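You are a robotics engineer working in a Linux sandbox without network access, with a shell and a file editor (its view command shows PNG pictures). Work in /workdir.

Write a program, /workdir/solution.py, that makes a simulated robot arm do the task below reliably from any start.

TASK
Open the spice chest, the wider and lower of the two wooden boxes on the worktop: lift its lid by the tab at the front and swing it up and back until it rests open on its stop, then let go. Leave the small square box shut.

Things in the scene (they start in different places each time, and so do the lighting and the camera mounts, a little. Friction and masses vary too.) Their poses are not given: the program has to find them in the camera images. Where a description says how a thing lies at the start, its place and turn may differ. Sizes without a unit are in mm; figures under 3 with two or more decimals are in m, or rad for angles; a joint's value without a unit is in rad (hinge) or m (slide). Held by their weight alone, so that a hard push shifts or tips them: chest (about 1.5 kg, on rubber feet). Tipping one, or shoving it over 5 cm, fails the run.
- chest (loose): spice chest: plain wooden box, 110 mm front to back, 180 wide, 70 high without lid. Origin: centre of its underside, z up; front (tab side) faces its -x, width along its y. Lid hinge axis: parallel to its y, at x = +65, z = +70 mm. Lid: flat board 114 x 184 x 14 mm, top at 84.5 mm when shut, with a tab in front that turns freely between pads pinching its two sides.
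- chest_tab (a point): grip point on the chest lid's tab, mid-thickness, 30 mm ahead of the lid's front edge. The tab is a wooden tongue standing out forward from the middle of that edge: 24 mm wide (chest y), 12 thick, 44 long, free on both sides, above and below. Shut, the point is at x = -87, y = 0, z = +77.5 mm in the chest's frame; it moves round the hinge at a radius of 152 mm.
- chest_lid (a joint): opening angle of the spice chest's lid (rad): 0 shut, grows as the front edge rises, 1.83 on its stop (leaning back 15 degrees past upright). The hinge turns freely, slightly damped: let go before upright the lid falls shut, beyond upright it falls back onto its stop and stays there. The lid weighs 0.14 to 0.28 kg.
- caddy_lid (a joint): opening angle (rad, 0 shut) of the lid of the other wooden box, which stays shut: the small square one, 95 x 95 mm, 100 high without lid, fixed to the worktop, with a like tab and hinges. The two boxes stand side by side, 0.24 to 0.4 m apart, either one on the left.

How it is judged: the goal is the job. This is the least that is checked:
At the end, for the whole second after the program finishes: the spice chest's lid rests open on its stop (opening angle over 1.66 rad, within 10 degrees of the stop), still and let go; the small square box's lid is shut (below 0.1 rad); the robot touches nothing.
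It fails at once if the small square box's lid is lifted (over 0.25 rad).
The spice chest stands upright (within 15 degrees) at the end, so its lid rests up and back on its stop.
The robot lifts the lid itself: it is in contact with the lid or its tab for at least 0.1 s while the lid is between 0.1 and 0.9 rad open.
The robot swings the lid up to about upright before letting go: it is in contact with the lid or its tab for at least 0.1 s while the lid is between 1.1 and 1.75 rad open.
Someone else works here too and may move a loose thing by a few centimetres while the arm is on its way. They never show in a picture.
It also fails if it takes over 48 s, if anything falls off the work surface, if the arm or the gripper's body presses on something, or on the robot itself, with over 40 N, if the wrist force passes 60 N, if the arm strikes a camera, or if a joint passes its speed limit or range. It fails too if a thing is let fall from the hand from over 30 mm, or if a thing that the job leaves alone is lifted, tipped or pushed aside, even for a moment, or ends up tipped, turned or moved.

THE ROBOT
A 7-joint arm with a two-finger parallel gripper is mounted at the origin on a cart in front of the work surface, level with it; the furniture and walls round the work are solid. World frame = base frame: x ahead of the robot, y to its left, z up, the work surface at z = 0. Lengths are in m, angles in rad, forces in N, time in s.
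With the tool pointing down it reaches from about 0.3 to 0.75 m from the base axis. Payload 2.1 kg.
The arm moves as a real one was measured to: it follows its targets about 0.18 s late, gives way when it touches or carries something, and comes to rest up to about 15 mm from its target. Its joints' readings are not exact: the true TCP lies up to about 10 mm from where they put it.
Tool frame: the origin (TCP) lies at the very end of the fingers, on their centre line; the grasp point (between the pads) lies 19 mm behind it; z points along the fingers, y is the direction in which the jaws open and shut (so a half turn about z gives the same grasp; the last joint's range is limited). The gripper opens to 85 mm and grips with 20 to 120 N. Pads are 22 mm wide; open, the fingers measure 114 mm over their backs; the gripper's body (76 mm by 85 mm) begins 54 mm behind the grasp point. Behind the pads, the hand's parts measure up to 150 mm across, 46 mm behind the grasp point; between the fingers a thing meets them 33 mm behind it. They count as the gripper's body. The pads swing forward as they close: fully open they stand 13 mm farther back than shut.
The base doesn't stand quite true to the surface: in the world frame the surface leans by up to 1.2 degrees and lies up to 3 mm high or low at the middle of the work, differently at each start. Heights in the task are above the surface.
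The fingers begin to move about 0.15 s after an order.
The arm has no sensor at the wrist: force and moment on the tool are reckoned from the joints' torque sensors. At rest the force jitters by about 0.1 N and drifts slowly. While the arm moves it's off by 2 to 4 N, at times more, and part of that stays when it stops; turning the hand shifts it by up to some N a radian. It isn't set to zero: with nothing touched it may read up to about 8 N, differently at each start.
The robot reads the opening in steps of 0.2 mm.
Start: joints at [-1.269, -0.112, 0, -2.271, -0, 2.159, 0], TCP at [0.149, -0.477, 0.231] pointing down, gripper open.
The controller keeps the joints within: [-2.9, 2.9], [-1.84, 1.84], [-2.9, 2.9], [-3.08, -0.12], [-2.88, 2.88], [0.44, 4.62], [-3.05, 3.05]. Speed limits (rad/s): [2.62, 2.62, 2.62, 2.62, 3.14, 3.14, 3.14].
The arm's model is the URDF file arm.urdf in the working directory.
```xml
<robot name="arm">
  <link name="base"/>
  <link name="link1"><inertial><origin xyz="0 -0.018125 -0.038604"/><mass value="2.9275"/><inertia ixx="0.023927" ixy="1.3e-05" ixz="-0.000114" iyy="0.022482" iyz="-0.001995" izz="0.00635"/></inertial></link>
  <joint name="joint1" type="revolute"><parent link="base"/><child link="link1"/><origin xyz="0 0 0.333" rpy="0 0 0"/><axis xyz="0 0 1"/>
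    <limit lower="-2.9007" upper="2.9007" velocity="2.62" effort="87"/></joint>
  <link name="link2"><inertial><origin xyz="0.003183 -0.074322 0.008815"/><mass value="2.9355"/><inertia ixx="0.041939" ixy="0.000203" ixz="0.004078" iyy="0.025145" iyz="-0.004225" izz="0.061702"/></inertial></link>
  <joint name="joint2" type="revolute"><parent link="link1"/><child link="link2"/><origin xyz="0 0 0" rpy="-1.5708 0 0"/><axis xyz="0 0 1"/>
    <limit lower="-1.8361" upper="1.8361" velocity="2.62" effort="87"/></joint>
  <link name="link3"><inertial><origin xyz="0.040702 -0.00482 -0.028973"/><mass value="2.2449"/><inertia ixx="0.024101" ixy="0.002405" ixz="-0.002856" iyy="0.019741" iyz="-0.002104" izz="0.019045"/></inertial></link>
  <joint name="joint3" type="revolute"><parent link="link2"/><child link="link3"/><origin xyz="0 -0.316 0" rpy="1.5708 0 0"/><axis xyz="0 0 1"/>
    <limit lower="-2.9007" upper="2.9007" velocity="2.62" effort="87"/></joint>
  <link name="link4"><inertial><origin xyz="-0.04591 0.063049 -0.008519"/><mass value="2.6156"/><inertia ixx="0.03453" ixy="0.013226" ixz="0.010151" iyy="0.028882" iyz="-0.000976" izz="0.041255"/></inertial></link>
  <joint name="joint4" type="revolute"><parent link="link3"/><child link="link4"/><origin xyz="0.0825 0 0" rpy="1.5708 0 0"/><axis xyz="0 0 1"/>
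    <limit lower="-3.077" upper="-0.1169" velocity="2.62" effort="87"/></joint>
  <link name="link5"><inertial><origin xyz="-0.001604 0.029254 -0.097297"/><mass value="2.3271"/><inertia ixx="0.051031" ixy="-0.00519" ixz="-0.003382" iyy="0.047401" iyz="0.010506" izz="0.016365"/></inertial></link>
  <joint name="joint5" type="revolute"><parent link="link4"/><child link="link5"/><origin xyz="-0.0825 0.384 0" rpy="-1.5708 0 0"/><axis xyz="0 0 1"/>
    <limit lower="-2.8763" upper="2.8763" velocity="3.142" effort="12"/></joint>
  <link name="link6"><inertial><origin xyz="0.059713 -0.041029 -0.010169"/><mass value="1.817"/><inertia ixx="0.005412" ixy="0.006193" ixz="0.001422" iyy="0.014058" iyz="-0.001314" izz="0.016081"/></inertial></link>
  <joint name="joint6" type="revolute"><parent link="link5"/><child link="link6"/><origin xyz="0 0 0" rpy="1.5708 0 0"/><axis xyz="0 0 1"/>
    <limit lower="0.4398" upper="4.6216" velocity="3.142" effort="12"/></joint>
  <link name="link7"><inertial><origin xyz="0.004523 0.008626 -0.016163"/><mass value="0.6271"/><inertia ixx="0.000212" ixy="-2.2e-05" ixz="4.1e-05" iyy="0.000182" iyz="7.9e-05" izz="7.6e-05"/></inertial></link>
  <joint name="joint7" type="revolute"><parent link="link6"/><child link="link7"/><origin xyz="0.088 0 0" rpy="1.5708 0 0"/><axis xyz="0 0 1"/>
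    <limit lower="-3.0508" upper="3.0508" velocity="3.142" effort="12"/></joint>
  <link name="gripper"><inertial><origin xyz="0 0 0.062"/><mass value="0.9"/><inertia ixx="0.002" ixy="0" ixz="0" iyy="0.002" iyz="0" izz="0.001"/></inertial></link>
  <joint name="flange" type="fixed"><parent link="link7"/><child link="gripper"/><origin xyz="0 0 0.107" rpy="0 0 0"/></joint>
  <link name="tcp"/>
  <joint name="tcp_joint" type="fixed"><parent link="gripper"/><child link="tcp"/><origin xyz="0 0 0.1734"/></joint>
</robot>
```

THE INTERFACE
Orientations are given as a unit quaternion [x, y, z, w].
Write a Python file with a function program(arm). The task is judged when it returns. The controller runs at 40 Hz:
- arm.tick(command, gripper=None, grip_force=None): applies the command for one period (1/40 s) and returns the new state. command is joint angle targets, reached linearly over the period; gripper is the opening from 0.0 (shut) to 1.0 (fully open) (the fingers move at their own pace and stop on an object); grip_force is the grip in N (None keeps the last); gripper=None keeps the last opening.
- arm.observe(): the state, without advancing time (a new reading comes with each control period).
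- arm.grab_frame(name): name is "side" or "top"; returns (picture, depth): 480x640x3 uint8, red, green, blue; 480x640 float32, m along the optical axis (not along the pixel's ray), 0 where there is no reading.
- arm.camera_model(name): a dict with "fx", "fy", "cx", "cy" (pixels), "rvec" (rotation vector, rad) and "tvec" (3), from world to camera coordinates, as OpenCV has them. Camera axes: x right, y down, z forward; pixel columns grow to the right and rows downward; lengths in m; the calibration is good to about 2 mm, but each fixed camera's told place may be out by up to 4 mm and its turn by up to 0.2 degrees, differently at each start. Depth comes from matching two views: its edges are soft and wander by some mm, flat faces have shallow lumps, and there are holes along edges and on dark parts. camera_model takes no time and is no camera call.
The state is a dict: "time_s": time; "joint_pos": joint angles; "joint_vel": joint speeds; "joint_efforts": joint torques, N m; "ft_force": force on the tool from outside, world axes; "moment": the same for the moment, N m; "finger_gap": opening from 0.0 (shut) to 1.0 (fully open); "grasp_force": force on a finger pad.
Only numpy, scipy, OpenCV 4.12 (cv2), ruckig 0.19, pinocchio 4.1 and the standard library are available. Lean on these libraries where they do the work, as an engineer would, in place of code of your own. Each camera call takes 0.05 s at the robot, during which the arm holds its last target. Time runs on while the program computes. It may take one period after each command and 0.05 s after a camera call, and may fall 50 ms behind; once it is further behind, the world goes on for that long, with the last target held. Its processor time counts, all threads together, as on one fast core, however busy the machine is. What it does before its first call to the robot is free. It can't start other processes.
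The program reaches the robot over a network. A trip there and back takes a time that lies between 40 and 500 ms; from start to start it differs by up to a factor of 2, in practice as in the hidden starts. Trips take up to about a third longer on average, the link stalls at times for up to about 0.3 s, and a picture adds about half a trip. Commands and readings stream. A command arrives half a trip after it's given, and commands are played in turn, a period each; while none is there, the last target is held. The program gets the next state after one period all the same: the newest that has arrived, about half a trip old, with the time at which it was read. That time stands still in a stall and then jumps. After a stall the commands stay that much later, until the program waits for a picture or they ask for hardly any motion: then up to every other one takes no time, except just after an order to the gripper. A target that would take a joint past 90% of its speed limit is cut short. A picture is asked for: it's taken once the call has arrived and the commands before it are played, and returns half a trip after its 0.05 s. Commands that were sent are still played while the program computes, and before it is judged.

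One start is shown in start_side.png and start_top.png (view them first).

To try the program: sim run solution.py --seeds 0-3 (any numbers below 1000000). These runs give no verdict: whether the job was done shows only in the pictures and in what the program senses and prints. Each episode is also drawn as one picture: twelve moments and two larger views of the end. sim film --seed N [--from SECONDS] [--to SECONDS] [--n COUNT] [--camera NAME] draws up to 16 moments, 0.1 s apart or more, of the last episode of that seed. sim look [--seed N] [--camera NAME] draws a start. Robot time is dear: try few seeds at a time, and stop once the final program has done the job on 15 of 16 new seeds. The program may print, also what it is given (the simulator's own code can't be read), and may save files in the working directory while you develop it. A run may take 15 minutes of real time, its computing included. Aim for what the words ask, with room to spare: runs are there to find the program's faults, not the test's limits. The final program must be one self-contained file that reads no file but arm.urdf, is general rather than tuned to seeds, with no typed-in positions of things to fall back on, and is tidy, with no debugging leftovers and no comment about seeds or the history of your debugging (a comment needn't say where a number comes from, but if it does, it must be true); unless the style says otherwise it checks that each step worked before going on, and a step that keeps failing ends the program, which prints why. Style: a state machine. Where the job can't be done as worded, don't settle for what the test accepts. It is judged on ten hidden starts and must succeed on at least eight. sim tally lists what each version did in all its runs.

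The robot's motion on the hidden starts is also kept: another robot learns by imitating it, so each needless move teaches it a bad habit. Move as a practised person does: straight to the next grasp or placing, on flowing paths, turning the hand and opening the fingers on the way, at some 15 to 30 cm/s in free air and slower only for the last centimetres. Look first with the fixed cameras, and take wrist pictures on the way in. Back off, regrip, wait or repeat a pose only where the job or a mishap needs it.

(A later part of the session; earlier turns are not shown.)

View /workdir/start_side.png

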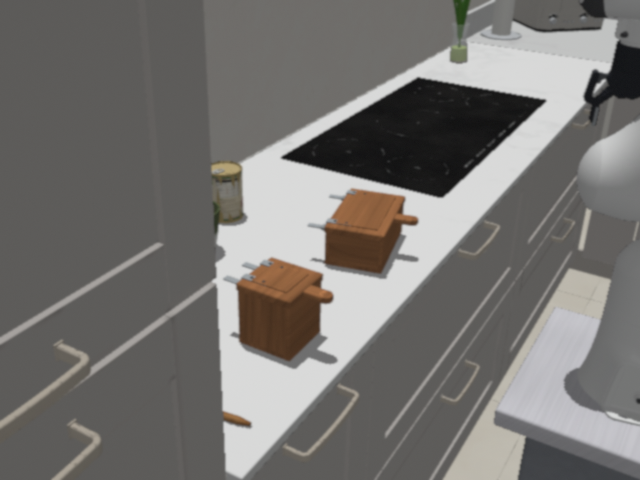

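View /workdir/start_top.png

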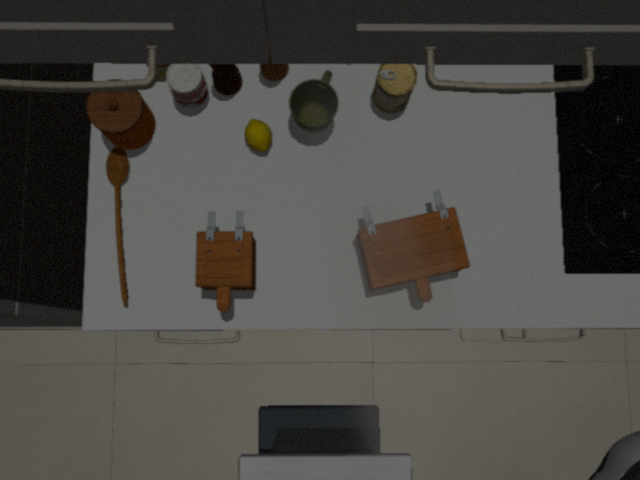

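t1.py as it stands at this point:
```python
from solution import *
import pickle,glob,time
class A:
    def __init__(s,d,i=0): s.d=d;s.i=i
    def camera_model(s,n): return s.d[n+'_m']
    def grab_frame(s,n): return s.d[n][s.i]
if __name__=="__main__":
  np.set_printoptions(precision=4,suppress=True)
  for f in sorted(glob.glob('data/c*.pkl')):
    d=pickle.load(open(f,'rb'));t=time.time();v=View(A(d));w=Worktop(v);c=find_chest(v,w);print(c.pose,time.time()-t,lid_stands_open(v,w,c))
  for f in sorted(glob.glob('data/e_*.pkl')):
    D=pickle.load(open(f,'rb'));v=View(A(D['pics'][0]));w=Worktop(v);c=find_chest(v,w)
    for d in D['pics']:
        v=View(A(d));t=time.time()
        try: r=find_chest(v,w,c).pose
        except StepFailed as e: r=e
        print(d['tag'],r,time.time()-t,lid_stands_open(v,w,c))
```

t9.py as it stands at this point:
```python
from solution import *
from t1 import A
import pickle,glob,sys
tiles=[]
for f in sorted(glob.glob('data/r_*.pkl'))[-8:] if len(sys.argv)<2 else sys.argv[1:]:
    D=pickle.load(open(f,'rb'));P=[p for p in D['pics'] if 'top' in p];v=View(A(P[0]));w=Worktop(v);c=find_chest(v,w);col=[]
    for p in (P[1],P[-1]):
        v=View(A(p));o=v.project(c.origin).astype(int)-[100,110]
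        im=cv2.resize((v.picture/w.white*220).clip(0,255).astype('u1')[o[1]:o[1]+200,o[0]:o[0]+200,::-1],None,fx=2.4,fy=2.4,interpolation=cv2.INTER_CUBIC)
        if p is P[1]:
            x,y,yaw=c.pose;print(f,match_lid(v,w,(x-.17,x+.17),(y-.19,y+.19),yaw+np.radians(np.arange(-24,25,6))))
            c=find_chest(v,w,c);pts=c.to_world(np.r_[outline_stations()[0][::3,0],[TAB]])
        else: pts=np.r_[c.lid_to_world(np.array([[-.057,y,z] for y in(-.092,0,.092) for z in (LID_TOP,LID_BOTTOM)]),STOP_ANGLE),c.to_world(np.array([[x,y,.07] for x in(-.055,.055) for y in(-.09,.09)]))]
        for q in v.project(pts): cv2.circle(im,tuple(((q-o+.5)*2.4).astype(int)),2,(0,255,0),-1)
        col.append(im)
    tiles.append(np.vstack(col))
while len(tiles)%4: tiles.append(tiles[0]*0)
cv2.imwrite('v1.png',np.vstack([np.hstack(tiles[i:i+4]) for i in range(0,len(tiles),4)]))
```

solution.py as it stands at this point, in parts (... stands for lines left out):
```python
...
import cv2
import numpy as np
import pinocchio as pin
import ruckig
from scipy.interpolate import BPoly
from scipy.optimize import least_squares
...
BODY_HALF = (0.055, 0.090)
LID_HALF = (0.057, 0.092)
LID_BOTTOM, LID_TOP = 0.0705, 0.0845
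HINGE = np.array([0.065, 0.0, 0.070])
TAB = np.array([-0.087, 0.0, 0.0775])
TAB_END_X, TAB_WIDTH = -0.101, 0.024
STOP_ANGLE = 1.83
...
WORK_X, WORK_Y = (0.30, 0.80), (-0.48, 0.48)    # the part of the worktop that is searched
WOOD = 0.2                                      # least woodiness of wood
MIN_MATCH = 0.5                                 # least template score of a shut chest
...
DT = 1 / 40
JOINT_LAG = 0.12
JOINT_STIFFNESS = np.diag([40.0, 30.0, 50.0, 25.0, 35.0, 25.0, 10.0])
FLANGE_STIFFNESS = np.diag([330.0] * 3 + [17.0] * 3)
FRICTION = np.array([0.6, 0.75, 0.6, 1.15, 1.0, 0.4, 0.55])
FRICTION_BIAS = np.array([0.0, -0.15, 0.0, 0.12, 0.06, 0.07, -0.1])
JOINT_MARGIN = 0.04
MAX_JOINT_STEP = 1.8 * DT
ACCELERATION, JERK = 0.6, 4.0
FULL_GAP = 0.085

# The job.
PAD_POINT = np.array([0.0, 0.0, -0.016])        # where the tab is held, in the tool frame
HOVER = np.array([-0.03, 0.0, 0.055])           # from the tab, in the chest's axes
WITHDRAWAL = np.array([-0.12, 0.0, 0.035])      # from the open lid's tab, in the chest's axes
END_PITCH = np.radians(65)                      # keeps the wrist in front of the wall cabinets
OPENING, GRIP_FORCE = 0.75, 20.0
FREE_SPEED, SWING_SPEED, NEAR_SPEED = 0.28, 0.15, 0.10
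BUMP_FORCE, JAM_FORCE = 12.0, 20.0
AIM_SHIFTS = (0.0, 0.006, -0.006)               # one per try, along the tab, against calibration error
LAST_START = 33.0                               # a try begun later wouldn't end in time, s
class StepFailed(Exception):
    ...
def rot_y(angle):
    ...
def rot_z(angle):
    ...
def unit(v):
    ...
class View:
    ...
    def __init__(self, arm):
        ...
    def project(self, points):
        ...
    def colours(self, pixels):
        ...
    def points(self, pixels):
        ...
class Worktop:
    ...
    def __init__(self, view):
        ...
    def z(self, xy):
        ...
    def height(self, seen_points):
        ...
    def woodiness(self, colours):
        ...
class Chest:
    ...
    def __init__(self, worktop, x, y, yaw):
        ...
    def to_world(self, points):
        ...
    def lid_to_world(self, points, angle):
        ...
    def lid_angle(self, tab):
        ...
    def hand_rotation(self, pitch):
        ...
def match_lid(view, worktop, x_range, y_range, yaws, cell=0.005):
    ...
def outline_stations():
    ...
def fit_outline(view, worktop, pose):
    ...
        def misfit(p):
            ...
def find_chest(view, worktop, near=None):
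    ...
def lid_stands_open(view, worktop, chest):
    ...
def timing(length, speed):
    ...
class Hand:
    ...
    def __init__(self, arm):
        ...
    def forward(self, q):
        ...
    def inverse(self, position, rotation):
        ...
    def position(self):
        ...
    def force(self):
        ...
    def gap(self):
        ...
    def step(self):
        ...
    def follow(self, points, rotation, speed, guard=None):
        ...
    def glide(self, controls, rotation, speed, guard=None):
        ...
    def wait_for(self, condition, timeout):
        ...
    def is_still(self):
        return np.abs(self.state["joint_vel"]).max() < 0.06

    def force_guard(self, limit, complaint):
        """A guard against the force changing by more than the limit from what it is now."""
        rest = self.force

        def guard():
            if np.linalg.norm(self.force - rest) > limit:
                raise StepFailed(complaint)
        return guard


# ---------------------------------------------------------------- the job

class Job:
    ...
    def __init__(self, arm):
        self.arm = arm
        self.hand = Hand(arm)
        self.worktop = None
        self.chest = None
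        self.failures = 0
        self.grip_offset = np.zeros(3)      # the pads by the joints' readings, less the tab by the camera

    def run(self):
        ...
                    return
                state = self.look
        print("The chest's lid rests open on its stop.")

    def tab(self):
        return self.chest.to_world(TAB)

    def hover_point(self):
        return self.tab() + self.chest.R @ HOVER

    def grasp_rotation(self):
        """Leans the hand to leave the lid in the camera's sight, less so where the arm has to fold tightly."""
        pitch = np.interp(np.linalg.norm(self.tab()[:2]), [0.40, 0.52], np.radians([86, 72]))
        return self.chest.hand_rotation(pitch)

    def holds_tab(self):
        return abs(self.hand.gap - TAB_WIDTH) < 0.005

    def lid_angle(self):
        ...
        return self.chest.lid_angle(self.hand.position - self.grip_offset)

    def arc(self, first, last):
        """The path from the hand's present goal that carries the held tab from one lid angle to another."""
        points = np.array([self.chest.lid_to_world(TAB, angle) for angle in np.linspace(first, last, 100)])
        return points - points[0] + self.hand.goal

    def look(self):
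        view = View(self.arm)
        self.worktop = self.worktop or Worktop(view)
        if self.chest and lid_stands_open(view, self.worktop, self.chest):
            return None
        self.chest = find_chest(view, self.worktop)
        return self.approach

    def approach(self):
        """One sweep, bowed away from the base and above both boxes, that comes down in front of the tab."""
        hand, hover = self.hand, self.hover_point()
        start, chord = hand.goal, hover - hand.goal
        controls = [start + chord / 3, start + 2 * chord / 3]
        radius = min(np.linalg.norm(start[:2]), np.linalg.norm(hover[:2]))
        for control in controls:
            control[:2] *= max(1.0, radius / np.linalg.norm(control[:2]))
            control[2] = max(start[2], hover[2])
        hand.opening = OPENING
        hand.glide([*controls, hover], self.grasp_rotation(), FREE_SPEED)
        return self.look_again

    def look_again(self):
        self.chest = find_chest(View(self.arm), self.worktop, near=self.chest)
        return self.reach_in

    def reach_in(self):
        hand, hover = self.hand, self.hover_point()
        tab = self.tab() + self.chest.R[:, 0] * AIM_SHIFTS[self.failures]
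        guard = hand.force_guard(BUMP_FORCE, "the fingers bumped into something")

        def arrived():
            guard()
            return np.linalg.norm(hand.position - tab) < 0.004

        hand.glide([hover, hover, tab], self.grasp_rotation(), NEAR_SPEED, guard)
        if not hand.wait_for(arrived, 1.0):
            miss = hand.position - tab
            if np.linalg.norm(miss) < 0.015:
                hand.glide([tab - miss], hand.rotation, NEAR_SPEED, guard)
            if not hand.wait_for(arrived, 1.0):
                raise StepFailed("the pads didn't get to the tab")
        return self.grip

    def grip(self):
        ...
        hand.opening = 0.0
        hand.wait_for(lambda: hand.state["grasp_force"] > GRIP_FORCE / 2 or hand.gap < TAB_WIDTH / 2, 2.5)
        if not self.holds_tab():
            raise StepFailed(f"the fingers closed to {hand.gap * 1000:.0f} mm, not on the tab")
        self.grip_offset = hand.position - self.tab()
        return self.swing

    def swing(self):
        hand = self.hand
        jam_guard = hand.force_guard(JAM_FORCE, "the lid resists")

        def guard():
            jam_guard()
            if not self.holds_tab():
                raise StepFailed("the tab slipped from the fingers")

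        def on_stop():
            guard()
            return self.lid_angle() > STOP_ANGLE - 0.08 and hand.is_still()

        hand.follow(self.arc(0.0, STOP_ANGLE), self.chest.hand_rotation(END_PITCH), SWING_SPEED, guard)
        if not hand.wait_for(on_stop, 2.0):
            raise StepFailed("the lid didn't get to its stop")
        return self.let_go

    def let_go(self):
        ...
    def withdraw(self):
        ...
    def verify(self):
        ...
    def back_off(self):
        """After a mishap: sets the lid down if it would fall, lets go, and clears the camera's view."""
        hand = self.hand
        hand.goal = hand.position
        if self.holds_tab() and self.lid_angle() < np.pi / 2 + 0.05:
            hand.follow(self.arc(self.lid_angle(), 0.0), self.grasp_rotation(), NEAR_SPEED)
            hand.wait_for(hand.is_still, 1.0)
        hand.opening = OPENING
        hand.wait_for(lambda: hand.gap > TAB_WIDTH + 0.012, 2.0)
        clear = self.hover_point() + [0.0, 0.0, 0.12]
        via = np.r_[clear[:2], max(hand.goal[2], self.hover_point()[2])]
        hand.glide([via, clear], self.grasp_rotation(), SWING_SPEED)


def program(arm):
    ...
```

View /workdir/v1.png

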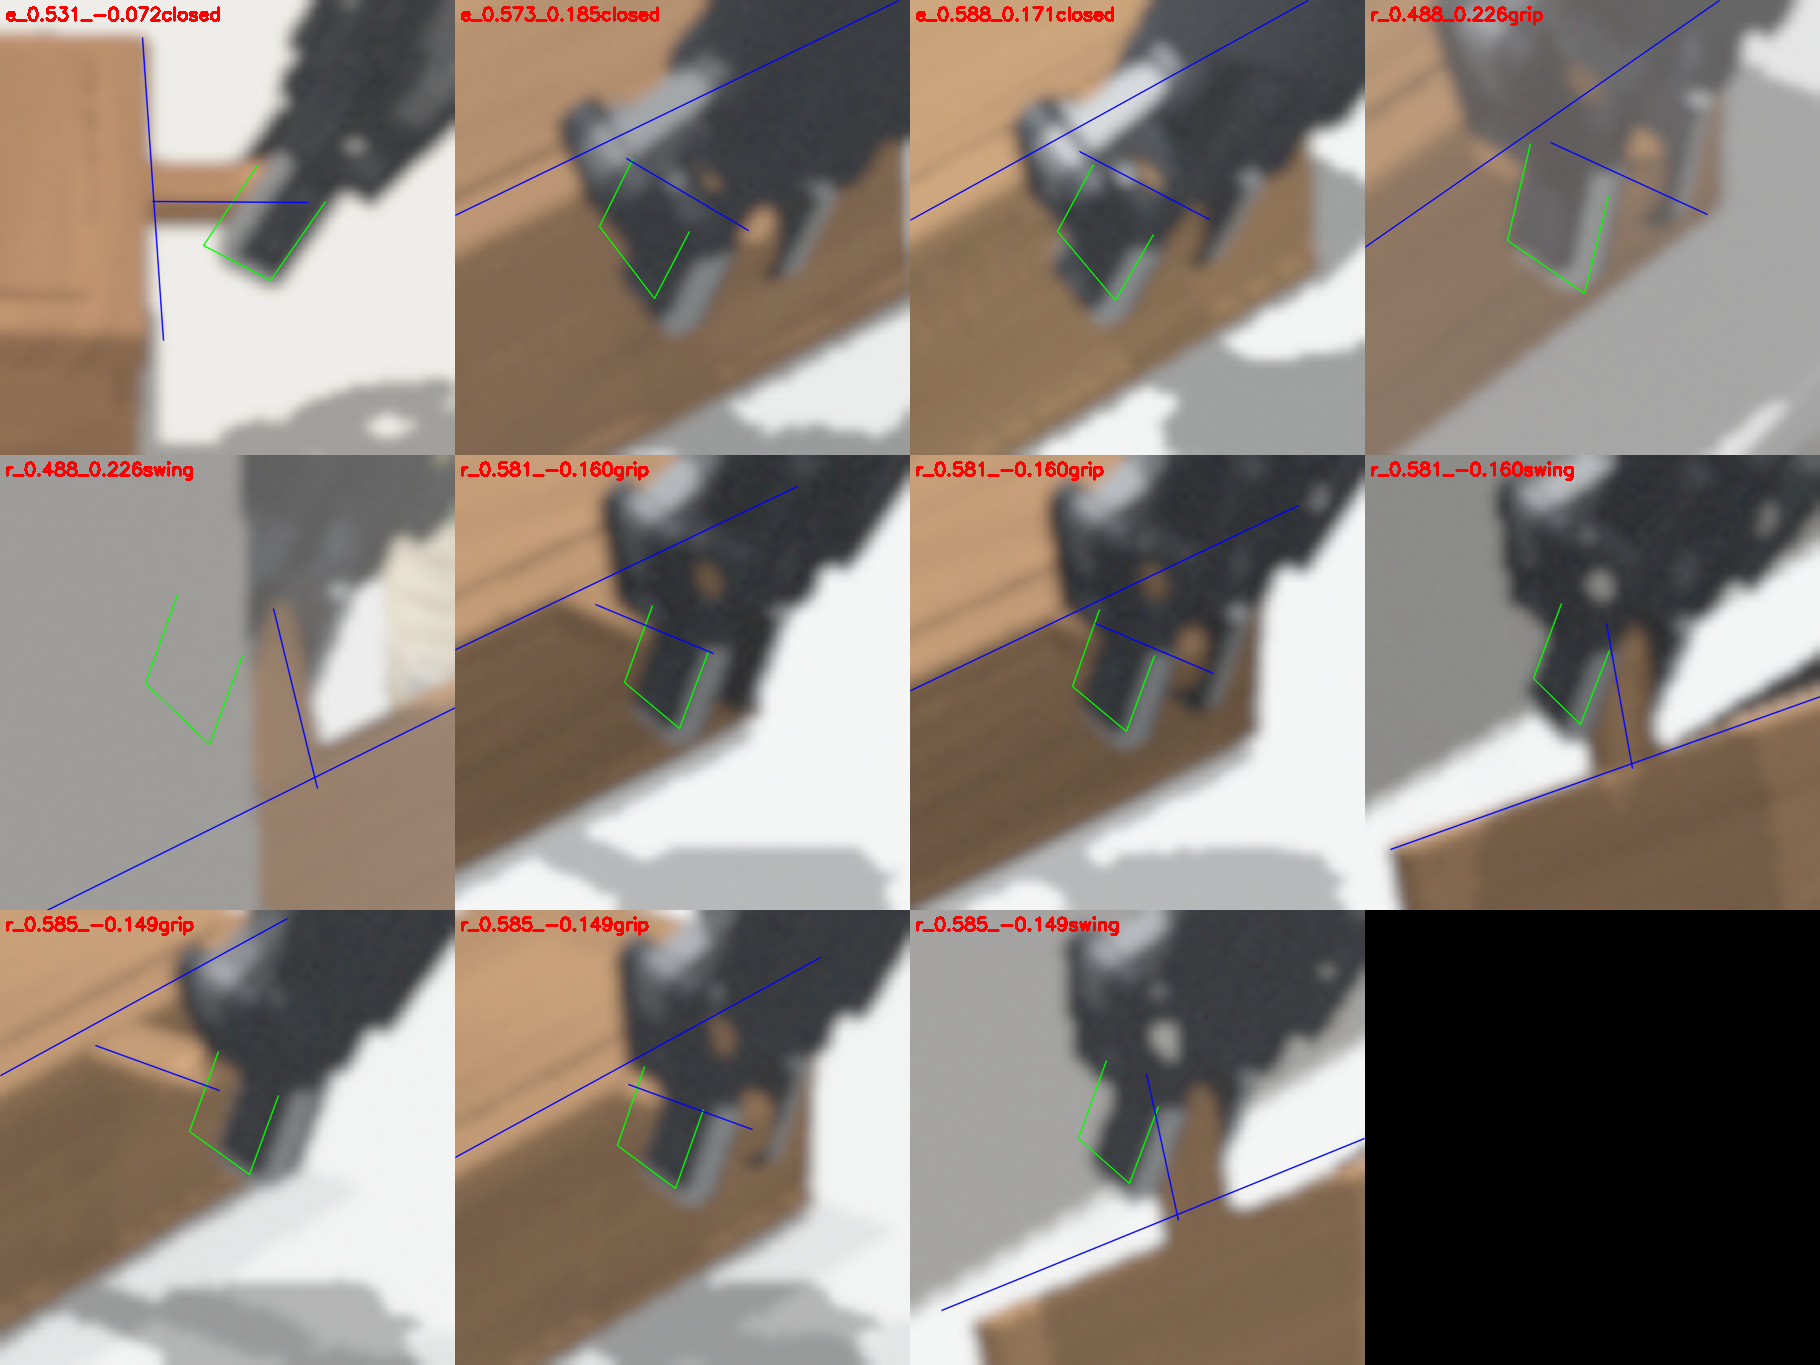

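```bash
cd /workdir; python - <<'E'
s=open('solution.py').read()
def rep(a,b):
    global s
    assert s.count(a)==1,a
    s=s.replace(a,b)
rep("FULL_GAP = 0.085\n","FULL_GAP = 0.085\nSAG_IN, SAG_DOWN = 0.004, 0.003                 # the fingers tend to be nearer the base and lower than read\n")
rep('''    def hover_point(self):
        return self.tab() + self.chest.R @ HOVER
''','''    def aim(self):
        """Where the joints' readings should put the pads for them to be on the tab."""
        tab = self.tab()
        return tab + np.r_[SAG_IN * unit(tab[:2]), SAG_DOWN] + AIM_SHIFTS[self.failures] * self.chest.R[:, 0]

    def hover_point(self):
        return self.aim() + self.chest.R @ HOVER
''')
rep(s[s.index("        hand, hover = self.hand, self.hover_point()\n        tab ="):s.index("    def swing(self)")],'''        hand, hover, aim = self.hand, self.hover_point(), self.aim()
        guard = hand.force_guard(BUMP_FORCE, "the fingers bumped into something")

        def arrived():
            guard()
            return np.linalg.norm(hand.position - aim) < 0.004

        hand.glide([hover, hover, aim], self.grasp_rotation(), NEAR_SPEED, guard)
        if not hand.wait_for(arrived, 1.0):
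            miss = hand.position - aim
            if np.linalg.norm(miss) < 0.015:
                hand.glide([aim - miss], hand.rotation, NEAR_SPEED, guard)
            if not hand.wait_for(arrived, 1.0):
                raise StepFailed("the pads didn't get to the tab")
        return self.grip

    def grip(self):
        hand = self.hand
        self.jam_guard = hand.force_guard(JAM_FORCE, "the lid resists")
        hand.opening = 0.0
        hand.wait_for(lambda: hand.state["grasp_force"] > GRIP_FORCE / 2 and self.holds_tab()
                      or hand.gap < TAB_WIDTH / 2, 2.0)
        self.grip_offset = hand.position - self.tab()
        if abs(hand.gap - TAB_WIDTH) > 0.003:
            raise StepFailed(f"the fingers closed to {hand.gap * 1000:.0f} mm, not squarely on the tab")
        return self.swing

''')
rep('''        jam_guard = hand.force_guard(JAM_FORCE, "the lid resists")

        def guard():
            jam_guard()''','''
        def guard():
            self.jam_guard()''')
rep("        return abs(self.hand.gap - TAB_WIDTH) < 0.005","        return TAB_WIDTH / 2 < self.hand.gap < TAB_WIDTH + 0.002")
rep("        self.failures = 0\n","        self.failures = 0\n        self.jam_guard = None\n")
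rep("        if self.holds_tab() and self.lid_angle() < np.pi / 2 + 0.05:","        if self.holds_tab() and 0.05 < self.lid_angle() < np.pi / 2 + 0.05:")
rep('''        self.chest = find_chest(View(self.arm), self.worktop, near=self.chest)
''','''        before = self.tab()
        self.chest = find_chest(View(self.arm), self.worktop, near=self.chest)
        shift = np.linalg.norm(self.tab() - before)
        if shift > 0.005:
            print(f"The chest has been moved: its tab by {shift * 1000:.0f} mm.")
''')
open('solution.py','w').write(s)
E
cat solution.py wrap.py > dbg.py; mv data/r_* old; sim run dbg.py --seeds 14-19 | grep -v "^    look  \|let_go\|verify\|drawn"
```

```text
seed 14: ran (9.85 s)
  peaks (forces smoothed over 0.04 s; joint_speed as a share of its limit): {'wrist_N': 5.71, 'joint_speed': 0.22}
  printed:
    approach   t=2.43 err [-6.2 -4.8  8.8] dF [ 0.2  2.1 -0.3] max 2.5 gap 63.7 
    look_again t=2.43 err [-6.2 -4.8  8.8] dF [0. 0. 0.] max 0.0 gap 63.7 pose [ 557.4 -130.1   13.8]
    reach_in   t=3.77 err [-2.8  1.8  1.5] dF [ 0.4 -2.1 -0.4] max 3.0 gap 63.7 
    grip       t=4.30 err [ 1.6 -5.9  1.5] dF [0.1 1.6 3.3] max 4.4 gap 23.3 
    swing      t=6.83 err [-1.1 -9.4  4.6] dF [-0.6 -4.5 -1. ] max 11.0 gap 23.3 angle 1.803
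    withdraw   t=8.30 err [18.5 -2.  -2.2] dF [ 0.3  1.5 -0.1] max 4.3 gap 63.7 
    The chest's lid rests open on its stop.
seed 15: ran (12.53 s, 0.05 s of it while the program computed)
  peaks (forces smoothed over 0.04 s; joint_speed as a share of its limit): {'wrist_N': 8.05, 'joint_speed': 0.24}
  printed:
    approach   t=3.79 err [ -1.5 -23.2  10.8] dF [-3.  -0.5  0.7] max 4.7 gap 63.7 
    look_again t=3.79 err [ -1.5 -23.2  10.8] dF [0. 0. 0.] max 0.0 gap 63.7 pose [586.8 200.9 -17.2]
    reach_in   t=5.23 err [-2.6 -2.   1.4] dF [ 0.2 -0.2  0.2] max 2.0 gap 63.7 
    grip       t=5.83 err [ 0.3 -0.8 -0.3] dF [-8.   0.7  5.7] max 10.2 gap 23.3 
    swing      t=8.66 err [-1.7 -4.7  5.5] dF [ 6.3 -1.7 -3.3] max 12.6 gap 23.3 angle 1.814
    withdraw   t=10.77 err [16.8  3.6 -1.4] dF [ 0.2  0.5 -0.7] max 3.0 gap 63.7 
    The chest's lid rests open on its stop.
seed 16: ran (10.05 s)
  peaks (forces smoothed over 0.04 s; joint_speed as a share of its limit): {'wrist_N': 7.41, 'joint_speed': 0.26}
  printed:
    approach   t=2.28 err [-8.6 -8.  12.7] dF [2.9 0.9 0.4] max 5.1 gap 63.7 
    look_again t=2.28 err [-8.6 -8.  12.7] dF [0. 0. 0.] max 0.0 gap 63.7 pose [ 538.6 -215.6  -11. ]
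    reach_in   t=3.64 err [-2.6  1.8  1.3] dF [0.7 1.1 0.9] max 2.4 gap 63.7 
    grip       t=4.17 err [ 0.6  0.4 -0.1] dF [-7.3 -0.6  7.7] max 10.7 gap 23.4 
    swing      t=6.72 err [-2.9 -0.7  4.1] dF [ 6.1 -0.4 -5.7] max 14.7 gap 23.4 angle 1.802
    withdraw   t=8.39 err [16.2 -4.7 -0.7] dF [-0.3  0.1 -0.3] max 3.4 gap 63.7 
    The chest's lid rests open on its stop.
seed 17: ran (11.56 s)
  peaks (forces smoothed over 0.04 s; joint_speed as a share of its limit): {'wrist_N': 6.99, 'joint_speed': 0.25}
  printed:
    approach   t=3.44 err [ -1.7 -13.6   8.5] dF [-1.2 -2.   1.1] max 3.3 gap 63.7 
    look_again t=3.44 err [ -1.7 -13.6   8.5] dF [0. 0. 0.] max 0.0 gap 63.7 pose [567.2 158.3  -0.6]
    reach_in   t=4.84 err [-2.8 -1.6  1.8] dF [-0.1 -0.7 -1.2] max 1.9 gap 63.7 
    grip       t=5.42 err [ 0.5  0.2 -0.2] dF [-6.5  1.1  5.4] max 8.5 gap 23.4 
    swing      t=8.12 err [-1.4 -3.   5. ] dF [ 5.1 -1.4 -1.2] max 12.8 gap 23.4 angle 1.809
    withdraw   t=9.88 err [16.5  4.2 -0.8] dF [ 0.3  0.  -0.7] max 3.8 gap 63.7 
    The chest's lid rests open on its stop.
seed 18: ran (10.2 s)
  peaks (forces smoothed over 0.04 s; joint_speed as a share of its limit): {'wrist_N': 10.86, 'joint_speed': 0.27}
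  printed:
    approach   t=2.30 err [-18.5 -33.7  30.8] dF [-0.3 -4.1  0.4] max 4.2 gap 63.7 
    look_again t=2.30 err [-18.5 -33.7  30.8] dF [0. 0. 0.] max 0.0 gap 63.7 pose [ 525.  -135.2  -16.7]
    reach_in   t=4.06 err [-2.1  1.1  1.5] dF [ 0.7  1.  -0.6] max 1.6 gap 63.7 
    grip       t=4.61 err [-0.2 -5.1  0.3] dF [-3.1  3.8  5.6] max 12.6 gap 23.4 
    swing      t=7.16 err [-3.8 -6.1  4.6] dF [ 1.9 -6.2 -1.9] max 13.1 gap 23.4 angle 1.803
    withdraw   t=8.64 err [17.8 -3.4 -1.4] dF [ 0.7  1.1 -0.5] max 2.9 gap 63.7 
    The chest's lid rests open on its stop.
seed 19: ran (10.59 s, 0.05 s of it while the program computed)
  peaks (forces smoothed over 0.04 s; joint_speed as a share of its limit): {'wrist_N': 10.91, 'joint_speed': 0.26}
  printed:
    approach   t=2.74 err [ -8.4 -12.6  11.3] dF [-0.4  0.6 -2.2] max 2.3 gap 63.7 
    look_again t=2.74 err [ -8.4 -12.6  11.3] dF [0. 0. 0.] max 0.0 gap 63.7 pose [ 541.5 -107.9  -10.6]
    reach_in   t=4.28 err [-2.3  0.8  1.2] dF [-0.9  0.6  1.9] max 3.1 gap 63.7 
    grip       t=4.86 err [-0.4 -8.9  0.4] dF [-3.8  1.9  5.3] max 11.6 gap 23.3 
    swing      t=7.43 err [-3.6 -9.9  4.4] dF [ 1.7 -7.1 -3.5] max 13.4 gap 23.3 angle 1.804
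    withdraw   t=9.00 err [14.8 -3.  -0.5] dF [ 1.1  3.1 -0.1] max 4.7 gap 63.7 
    The chest's lid rests open on its stop.
6 run
```

```bash
cd /workdir; python - <<'E'
s=open('solution.py').read()
a=s[s.index('        """The path from the hand\'s present goal'):s.index("    def look(self)")]
s=s.replace(a,'''        """The path that carries the held tab from one lid angle to another.

        It starts at the hand's goal and merges into the circle through the place where the pads really are,
        so that the arm doesn't go on leaning against the lid.
        """
        hand = self.hand
        points = np.array([self.chest.lid_to_world(TAB, angle) for angle in np.linspace(first, last, 100)])
        unmerged = np.linspace(1, -3, len(points)).clip(0)[:, None]
        return points - points[0] + hand.position + unmerged * (hand.goal - hand.position)

''')
open('solution.py','w').write(s)
E
cat > t11.py <<'E'
from solution import *
from t1 import A
import pickle,glob
T=[]
for f in sorted(glob.glob('data/r_*.pkl')+glob.glob('old/r_*.pkl')):
    P=[p for p in pickle.load(open(f,'rb'))['pics'] if 'top' in p]
    a,b=View(A(P[0])),View(A(P[-1]));w=Worktop(a)
    g=lambda v:(v.picture/w.white).mean(2)[40:340,60:600]*200
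    T.append(cv2.resize(np.dstack([g(a),g(a),g(b)]).clip(0,255).astype('u1'),None,fx=.75,fy=.75,interpolation=cv2.INTER_AREA))
while len(T)%4:T.append(T[0]*0)
cv2.imwrite('v1.png',np.vstack([np.hstack(T[i:i+4]) for i in range(0,len(T),4)]))
E
python t11.py; cat solution.py wrap.py > dbg.py;  sim run dbg.py --seeds 18-19 | grep -v "^    look  \|verify\|drawn"
```

View /workdir/v1.png

```text
seed 18: ran (10.2 s)
  peaks (forces smoothed over 0.04 s; joint_speed as a share of its limit): {'wrist_N': 10.86, 'joint_speed': 0.27}
  printed:
    approach   t=2.30 err [-18.5 -33.7  30.8] dF [-0.3 -4.1  0.4] max 4.2 gap 63.7 
    look_again t=2.30 err [-18.5 -33.7  30.8] dF [0. 0. 0.] max 0.0 gap 63.7 pose [ 525.  -135.2  -16.7]
    reach_in   t=4.06 err [-2.1  1.1  1.5] dF [ 0.7  1.  -0.6] max 1.6 gap 63.7 
    grip       t=4.61 err [-0.2 -5.1  0.3] dF [-3.1  3.8  5.6] max 12.6 gap 23.4 
    swing      t=7.16 err [-2.7 -1.4  4.2] dF [ 2.3 -4.5 -2.1] max 12.4 gap 23.4 angle 1.809
    let_go     t=7.53 err [-1.6 -0.8  2.8] dF [ 1.   0.1 -2.9] max 3.1 gap 39.2 
    withdraw   t=8.64 err [17.7 -3.7 -1.4] dF [ 0.8  0.8 -0.8] max 3.1 gap 63.7 
    The chest's lid rests open on its stop.
seed 19: ran (10.58 s)
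  peaks (forces smoothed over 0.04 s; joint_speed as a share of its limit): {'wrist_N': 10.82, 'joint_speed': 0.26}
  printed:
    approach   t=2.68 err [ -7.5 -11.   10.9] dF [-0.2  0.5 -0.8] max 2.3 gap 63.7 
    look_again t=2.68 err [ -7.5 -11.   10.9] dF [0. 0. 0.] max 0.0 gap 63.7 pose [ 541.5 -107.8  -10.7]
    reach_in   t=4.23 err [-2.6  1.   1.9] dF [-0.7  0.2  0.2] max 2.3 gap 63.7 
    grip       t=4.83 err [-0.4 -9.1  0.5] dF [-4.   2.6  5.8] max 11.3 gap 23.3 
    swing      t=7.42 err [-2.1 -1.5  3.8] dF [ 2.2 -4.1 -4.1] max 13.3 gap 23.3 angle 1.812
    let_go     t=7.81 err [-1.3 -1.   2.7] dF [ 0.4 -0.1 -1.9] max 2.0 gap 36.6 
    withdraw   t=8.99 err [14.8 -2.9 -0.3] dF [ 1.1  2.4 -0.5] max 4.4 gap 63.7 
    The chest's lid rests open on its stop.
2 run
```

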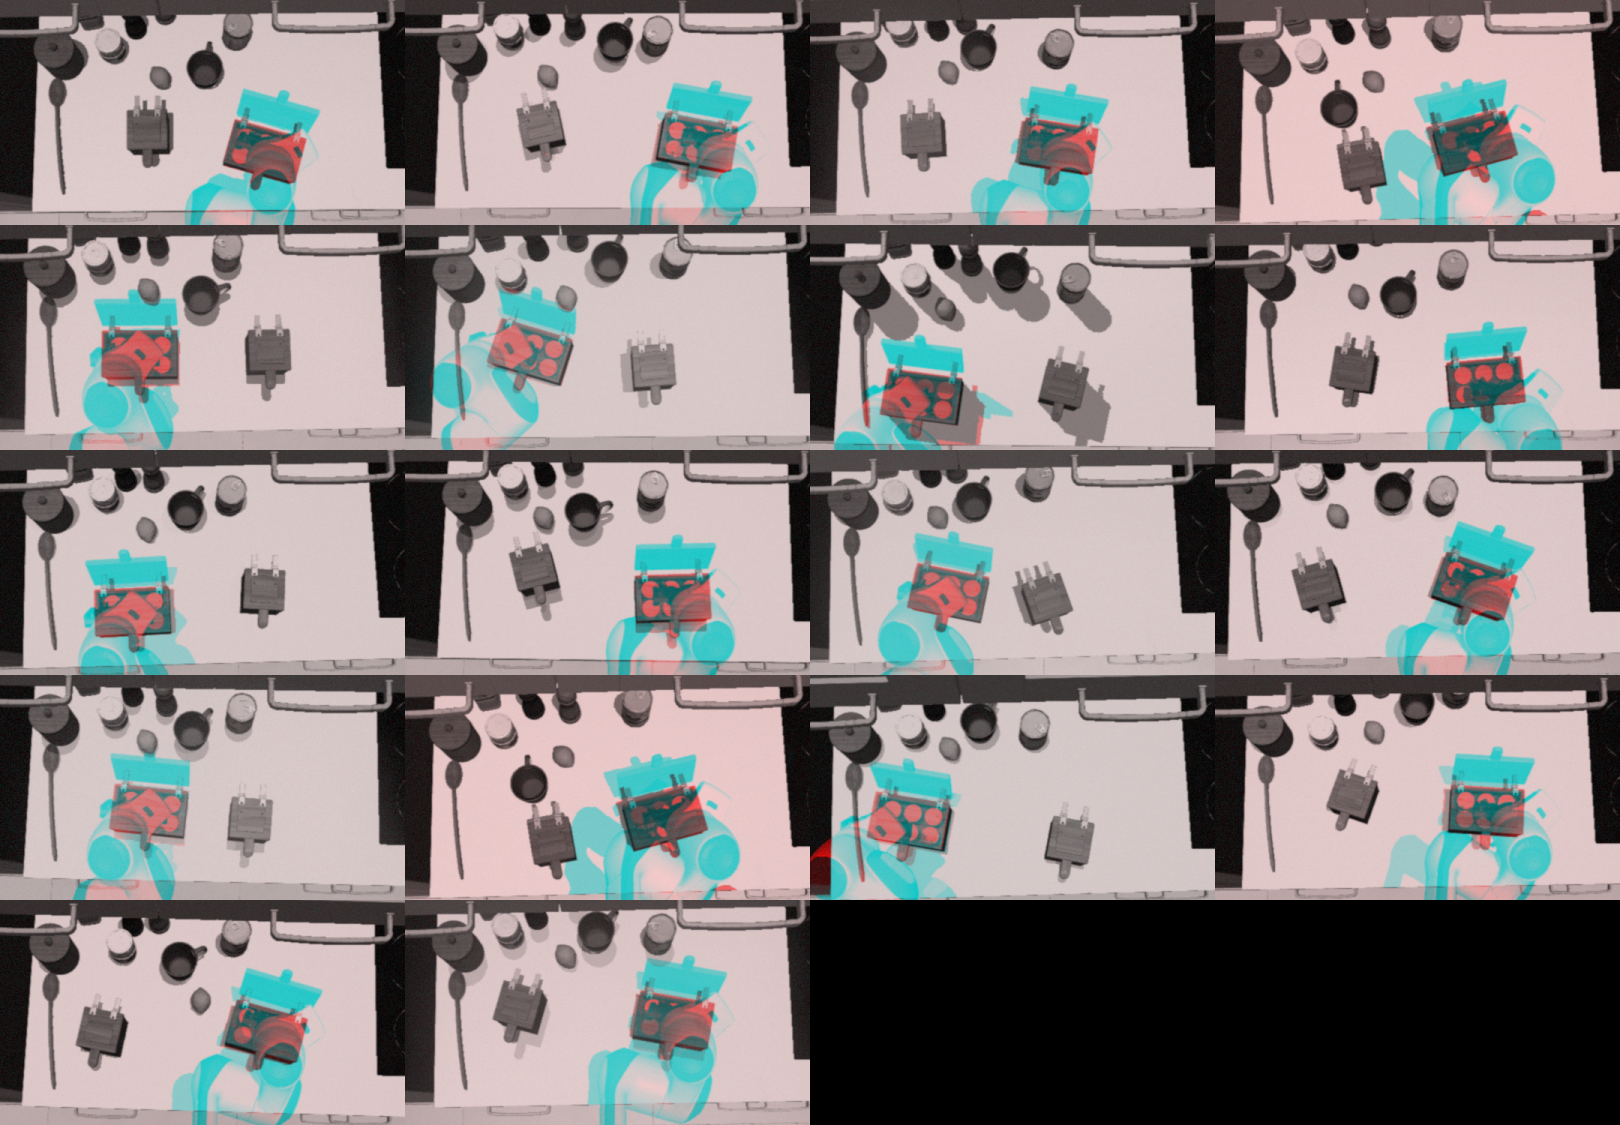

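```bash
cd /workdir; cat > t12.py <<'E'
import solution as S, numpy as np, pinocchio as pin, itertools
np.set_printoptions(precision=3,suppress=True,linewidth=200)
class W:
    lean=np.eye(3)
    def z(s,xy): return 0.
class Arm:
    def __init__(s): s.q=np.array([-1.269,-0.112,0,-2.271,0,2.159,0]); s.g=1.; s.Q=[]; s.E=[]
    def observe(s): return dict(time_s=0,joint_pos=s.q,joint_vel=np.zeros(7),ft_force=np.zeros(3),finger_gap=s.g,grasp_force=20*(s.g<.3))
    def tick(s,q,g,f): s.q=s.h.q.copy(); s.g=max(g,.275); s.Q.append(q); s.E.append(np.linalg.norm(s.h.forward(s.q).translation-s.h.goal)); return s.observe()
for x,y,yaw in [(.46,0,0),(.46,.1,.5),(.46,-.1,-.5),(.47,.28,-.5),(.6,.28,-.5),(.6,.28,.5),(.64,.15,0),(.64,-.1,.5),(.5,-.28,.5),(.5,-.28,-.5)]:
    a=Arm(); j=S.Job(a); a.h=h=j.hand; j.chest=S.Chest(W(),x,y,yaw)
    for st in (j.approach,j.reach_in,j.grip,j.swing,j.let_go,j.withdraw): st()
    Q=np.array(a.Q); tall=[];wall=[]
    for q in Q:
        h.forward(q); M=h.data.oMi
        pts=[(M[7].act(np.array([0,0,z])),.05) for z in(-.04,.05,.1)]+[(M[6].translation,.06),(M[5].act(np.array([0,.08,0.])),.055),(M[5].act(np.array([0,.08,-.12])),.04),(M[4].translation,.09)]
        tall.append(min(np.hypot(max(.38-p[0],0),max(.455-p[1],0))-r for p,r in pts)); wall.append(min(np.hypot(max(.6-p[0],0),max(.63-p[2],0))-r for p,r in pts))
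    print((x,y,yaw),'ikerr %.4f q4min %.2f q6max %.2f |q7| %.2f v %.2f tall %.3f wall %.3f'%(max(a.E),Q[:,3].min(),Q[:,5].max(),abs(Q[:,6]).max(),abs(np.diff(Q,axis=0)).max()*40,min(tall),min(wall)))
E
python t12.py; sed -n '/---- motion/,$p' solution.py; awk 'length>120' solution.py
```

```text
(0.46, 0, 0) ikerr 0.0000 q4min -2.94 q6max 2.86 |q7| 0.20 v 0.83 tall 0.320 wall 0.151
(0.46, 0.1, 0.5) ikerr 0.0000 q4min -2.89 q6max 2.82 |q7| 0.59 v 0.78 tall 0.214 wall 0.151
(0.46, -0.1, -0.5) ikerr 0.0000 q4min -2.89 q6max 2.82 |q7| 0.57 v 0.78 tall 0.363 wall 0.151
(0.47, 0.28, -0.5) ikerr 0.0000 q4min -2.75 q6max 2.64 |q7| 1.78 v 0.74 tall 0.050 wall 0.143
(0.6, 0.28, -0.5) ikerr 0.0000 q4min -2.68 q6max 2.58 |q7| 1.58 v 0.70 tall 0.014 wall 0.079
(0.6, 0.28, 0.5) ikerr 0.0000 q4min -2.66 q6max 3.00 |q7| 0.22 v 0.87 tall 0.072 wall 0.081
(0.64, 0.15, 0) ikerr 0.0000 q4min -2.63 q6max 2.97 |q7| 0.65 v 0.85 tall 0.203 wall 0.075
(0.64, -0.1, 0.5) ikerr 0.0000 q4min -2.47 q6max 2.76 |q7| 1.34 v 0.85 tall 0.392 wall 0.074
(0.5, -0.28, 0.5) ikerr 0.0000 q4min -2.42 q6max 2.63 |q7| 1.78 v 1.65 tall 0.485 wall 0.121
(0.5, -0.28, -0.5) ikerr 0.0000 q4min -2.74 q6max 3.00 |q7| 0.09 v 0.74 tall 0.481 wall 0.123
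# ---------------------------------------------------------------- motion

def timing(length, speed):
    """Distances along a path, one per period, from rest to rest with limited jerk."""
    request, trajectory = ruckig.InputParameter(1), ruckig.Trajectory(1)
    request.current_position, request.target_position = [0.0], [length]
    request.max_velocity, request.max_acceleration, request.max_jerk = [speed], [ACCELERATION], [JERK]
    ruckig.Ruckig(1).calculate(request, trajectory)
    times = np.arange(DT, trajectory.duration + DT, DT)
    return [trajectory.at_time(min(t, trajectory.duration))[0][0] for t in times]


class Hand:
    """Moves the point between the pads along Cartesian paths, making up for the joints' friction."""

    def __init__(self, arm):
        self.arm = arm
        self.model = pin.buildModelFromUrdf("arm.urdf")
        tcp = self.model.frames[self.model.getFrameId("tcp")]
        self.frame = self.model.addFrame(pin.Frame(
            "pads", tcp.parentJoint, tcp.placement * pin.SE3(np.eye(3), PAD_POINT), pin.FrameType.OP_FRAME))
        self.flange = self.model.getFrameId("gripper")
        self.data = self.model.createData()

        self.state = arm.observe()
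        self.q = np.array(self.state["joint_pos"])      # the joints' reference
        self.lagged_q = self.q.copy()                   # where that would put joints without friction
        self.friction = np.zeros(7)                     # direction of each joint's friction, -1 to 1
        start = self.forward(self.q)
        self.goal, self.rotation = start.translation, start.rotation
        self.opening = 1.0

    def forward(self, q):
        pin.framesForwardKinematics(self.model, self.data, q)
        return self.data.oMf[self.frame].copy()

    def inverse(self, position, rotation):
        """Joint angles near the reference for this pose, with the elbow kept upright."""
        q = self.q.copy()
        for _ in range(3):
            pose = self.forward(q)
            error = np.r_[position - pose.translation, pin.log3(rotation @ pose.rotation.T)]
            J = pin.computeFrameJacobian(self.model, self.data, q, self.frame, pin.LOCAL_WORLD_ALIGNED)
            posture = -0.05 * q[2] * np.eye(7)[2]
            q += posture + J.T @ np.linalg.solve(J @ J.T + 1e-4 * np.eye(6), error - J @ posture)
            q = np.clip(q, self.model.lowerPositionLimit + JOINT_MARGIN, self.model.upperPositionLimit - JOINT_MARGIN)
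        return q

    @property
    def position(self):
        return self.forward(np.array(self.state["joint_pos"])).translation

    @property
    def force(self):
        return np.array(self.state["ft_force"])

    @property
    def gap(self):
        return self.state["finger_gap"] * FULL_GAP

    def step(self):
        """One control period towards the goal, with the targets led by what friction holds back."""
        move = self.inverse(self.goal, self.rotation) - self.q
        self.q += move / max(1.0, np.abs(move).max() / MAX_JOINT_STEP)
        travel = (self.q - self.lagged_q) * DT / JOINT_LAG
        self.lagged_q += travel
        self.friction = np.clip(self.friction + np.clip(travel / 0.001, -0.4, 0.4), -1, 1)
        J = pin.computeFrameJacobian(self.model, self.data, self.q, self.flange, pin.LOCAL_WORLD_ALIGNED)
        lead = np.linalg.solve(JOINT_STIFFNESS + J.T @ FLANGE_STIFFNESS @ J, FRICTION * self.friction + FRICTION_BIAS)
        self.state = self.arm.tick(self.q + lead, self.opening, GRIP_FORCE)

    def follow(self, points, rotation, speed, guard=None):
        """Runs along a polyline while turning to the rotation. The guard may raise StepFailed."""
        lengths = np.r_[0, np.cumsum(np.linalg.norm(np.diff(points, axis=0), axis=1))]
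        total = max(lengths[-1], 1e-6)
        first, turn = self.rotation, pin.log3(rotation @ self.rotation.T)
        for distance in timing(total, speed):
            self.goal = np.array([np.interp(distance, lengths, axis) for axis in points.T])
            self.rotation = pin.exp3(turn * distance / total) @ first
            self.step()
            if guard:
                guard()

    def glide(self, controls, rotation, speed, guard=None):
        """Follows the Bezier curve from the present goal with these further control points."""
        curve = BPoly(np.array([self.goal, *controls])[:, None], [0, 1])
        self.follow(curve(np.linspace(0, 1, 100)), rotation, speed, guard)

    def wait_for(self, condition, timeout):
        """Holds the goal until the condition is met; False if it isn't in time."""
        for _ in range(int(timeout / DT)):
            if condition():
                return True
            self.step()
        return condition()

    def is_still(self):
        return np.abs(self.state["joint_vel"]).max() < 0.06

    def force_guard(self, limit, complaint):
        """A guard against the force changing by more than the limit from what it is now."""
        rest = self.force

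        def guard():
            if np.linalg.norm(self.force - rest) > limit:
                raise StepFailed(complaint)
        return guard


# ---------------------------------------------------------------- the job

class Job:
    """The state machine. Each state is a method that returns the next state, or raises StepFailed."""

    def __init__(self, arm):
        self.arm = arm
        self.hand = Hand(arm)
        self.worktop = None
        self.chest = None
        self.failures = 0
        self.jam_guard = None
        self.grip_offset = np.zeros(3)      # the pads by the joints' readings, less the tab by the camera

    def run(self):
        state = self.look
        while state:
            try:
                state = state()
            except StepFailed as failure:
                print(f"{state.__name__} failed: {failure}")
                if self.chest:
                    self.back_off()
                self.failures += 1
                if self.failures == len(AIM_SHIFTS) or self.hand.state["time_s"] > LAST_START:
                    print(f"Giving up after {self.failures} tries: {failure}.")
                    return
                state = self.look
        print("The chest's lid rests open on its stop.")

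    def tab(self):
        return self.chest.to_world(TAB)

    def aim(self):
        """Where the joints' readings should put the pads for them to be on the tab."""
        tab = self.tab()
        return tab + np.r_[SAG_IN * unit(tab[:2]), SAG_DOWN] + AIM_SHIFTS[self.failures] * self.chest.R[:, 0]

    def hover_point(self):
        return self.aim() + self.chest.R @ HOVER

    def grasp_rotation(self):
        """Leans the hand to leave the lid in the camera's sight, less so where the arm has to fold tightly."""
        pitch = np.interp(np.linalg.norm(self.tab()[:2]), [0.40, 0.52], np.radians([86, 72]))
        return self.chest.hand_rotation(pitch)

    def holds_tab(self):
        return TAB_WIDTH / 2 < self.hand.gap < TAB_WIDTH + 0.002

    def lid_angle(self):
        """The lid's opening angle while the tab is held."""
        return self.chest.lid_angle(self.hand.position - self.grip_offset)

    def arc(self, first, last):
        """The path that carries the held tab from one lid angle to another.

        It starts at the hand's goal and merges into the circle through the place where the pads really are,
        so that the arm doesn't go on leaning against the lid.
        """
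        hand = self.hand
        points = np.array([self.chest.lid_to_world(TAB, angle) for angle in np.linspace(first, last, 100)])
        unmerged = np.linspace(1, -3, len(points)).clip(0)[:, None]
        return points - points[0] + hand.position + unmerged * (hand.goal - hand.position)

    def look(self):
        view = View(self.arm)
        self.worktop = self.worktop or Worktop(view)
        if self.chest and lid_stands_open(view, self.worktop, self.chest):
            return None
        self.chest = find_chest(view, self.worktop)
        return self.approach

    def approach(self):
        """One sweep, bowed away from the base and above both boxes, that comes down in front of the tab."""
        hand, hover = self.hand, self.hover_point()
        start, chord = hand.goal, hover - hand.goal
        controls = [start + chord / 3, start + 2 * chord / 3]
        radius = min(np.linalg.norm(start[:2]), np.linalg.norm(hover[:2]))
        for control in controls:
            control[:2] *= max(1.0, radius / np.linalg.norm(control[:2]))
            control[2] = max(start[2], hover[2])
        hand.opening = OPENING
        hand.glide([*controls, hover], self.grasp_rotation(), FREE_SPEED)
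        return self.look_again

    def look_again(self):
        before = self.tab()
        self.chest = find_chest(View(self.arm), self.worktop, near=self.chest)
        shift = np.linalg.norm(self.tab() - before)
        if shift > 0.005:
            print(f"The chest has been moved: its tab by {shift * 1000:.0f} mm.")
        return self.reach_in

    def reach_in(self):
        hand, hover, aim = self.hand, self.hover_point(), self.aim()
        guard = hand.force_guard(BUMP_FORCE, "the fingers bumped into something")

        def arrived():
            guard()
            return np.linalg.norm(hand.position - aim) < 0.004

        hand.glide([hover, hover, aim], self.grasp_rotation(), NEAR_SPEED, guard)
        if not hand.wait_for(arrived, 1.0):
            miss = hand.position - aim
            if np.linalg.norm(miss) < 0.015:
                hand.glide([aim - miss], hand.rotation, NEAR_SPEED, guard)
            if not hand.wait_for(arrived, 1.0):
                raise StepFailed("the pads didn't get to the tab")
        return self.grip

    def grip(self):
        hand = self.hand
        self.jam_guard = hand.force_guard(JAM_FORCE, "the lid resists")
        hand.opening = 0.0
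        hand.wait_for(lambda: hand.state["grasp_force"] > GRIP_FORCE / 2 and self.holds_tab()
                      or hand.gap < TAB_WIDTH / 2, 2.0)
        self.grip_offset = hand.position - self.tab()
        if abs(hand.gap - TAB_WIDTH) > 0.003:
            raise StepFailed(f"the fingers closed to {hand.gap * 1000:.0f} mm, not squarely on the tab")
        return self.swing

    def swing(self):
        hand = self.hand

        def guard():
            self.jam_guard()
            if not self.holds_tab():
                raise StepFailed("the tab slipped from the fingers")

        def on_stop():
            guard()
            return self.lid_angle() > STOP_ANGLE - 0.08 and hand.is_still()

        hand.follow(self.arc(0.0, STOP_ANGLE), self.chest.hand_rotation(END_PITCH), SWING_SPEED, guard)
        if not hand.wait_for(on_stop, 2.0):
            raise StepFailed("the lid didn't get to its stop")
        return self.let_go

    def let_go(self):
        hand = self.hand
        hand.opening = OPENING
        if not hand.wait_for(lambda: hand.gap > TAB_WIDTH + 0.012, 2.0):
            raise StepFailed("the fingers didn't open")
        return self.withdraw

    def withdraw(self):
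        hand = self.hand
        hand.glide([hand.goal + self.chest.R @ WITHDRAWAL], hand.rotation, FREE_SPEED)
        if not hand.wait_for(lambda: np.linalg.norm(hand.position - hand.goal) < 0.02, 2.0):
            raise StepFailed("the hand didn't get clear of the lid")
        return self.verify

    def verify(self):
        if not lid_stands_open(View(self.arm), self.worktop, self.chest):
            raise StepFailed("the lid isn't seen standing open")
        return None

    def back_off(self):
        """After a mishap: sets the lid down if it would fall, lets go, and clears the camera's view."""
        hand = self.hand
        hand.goal = hand.position
        if self.holds_tab() and 0.05 < self.lid_angle() < np.pi / 2 + 0.05:
            hand.follow(self.arc(self.lid_angle(), 0.0), self.grasp_rotation(), NEAR_SPEED)
            hand.wait_for(hand.is_still, 1.0)
        hand.opening = OPENING
        hand.wait_for(lambda: hand.gap > TAB_WIDTH + 0.012, 2.0)
        clear = self.hover_point() + [0.0, 0.0, 0.12]
        via = np.r_[clear[:2], max(hand.goal[2], self.hover_point()[2])]
        hand.glide([via, clear], self.grasp_rotation(), SWING_SPEED)


def program(arm):
    Job(arm).run()
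```

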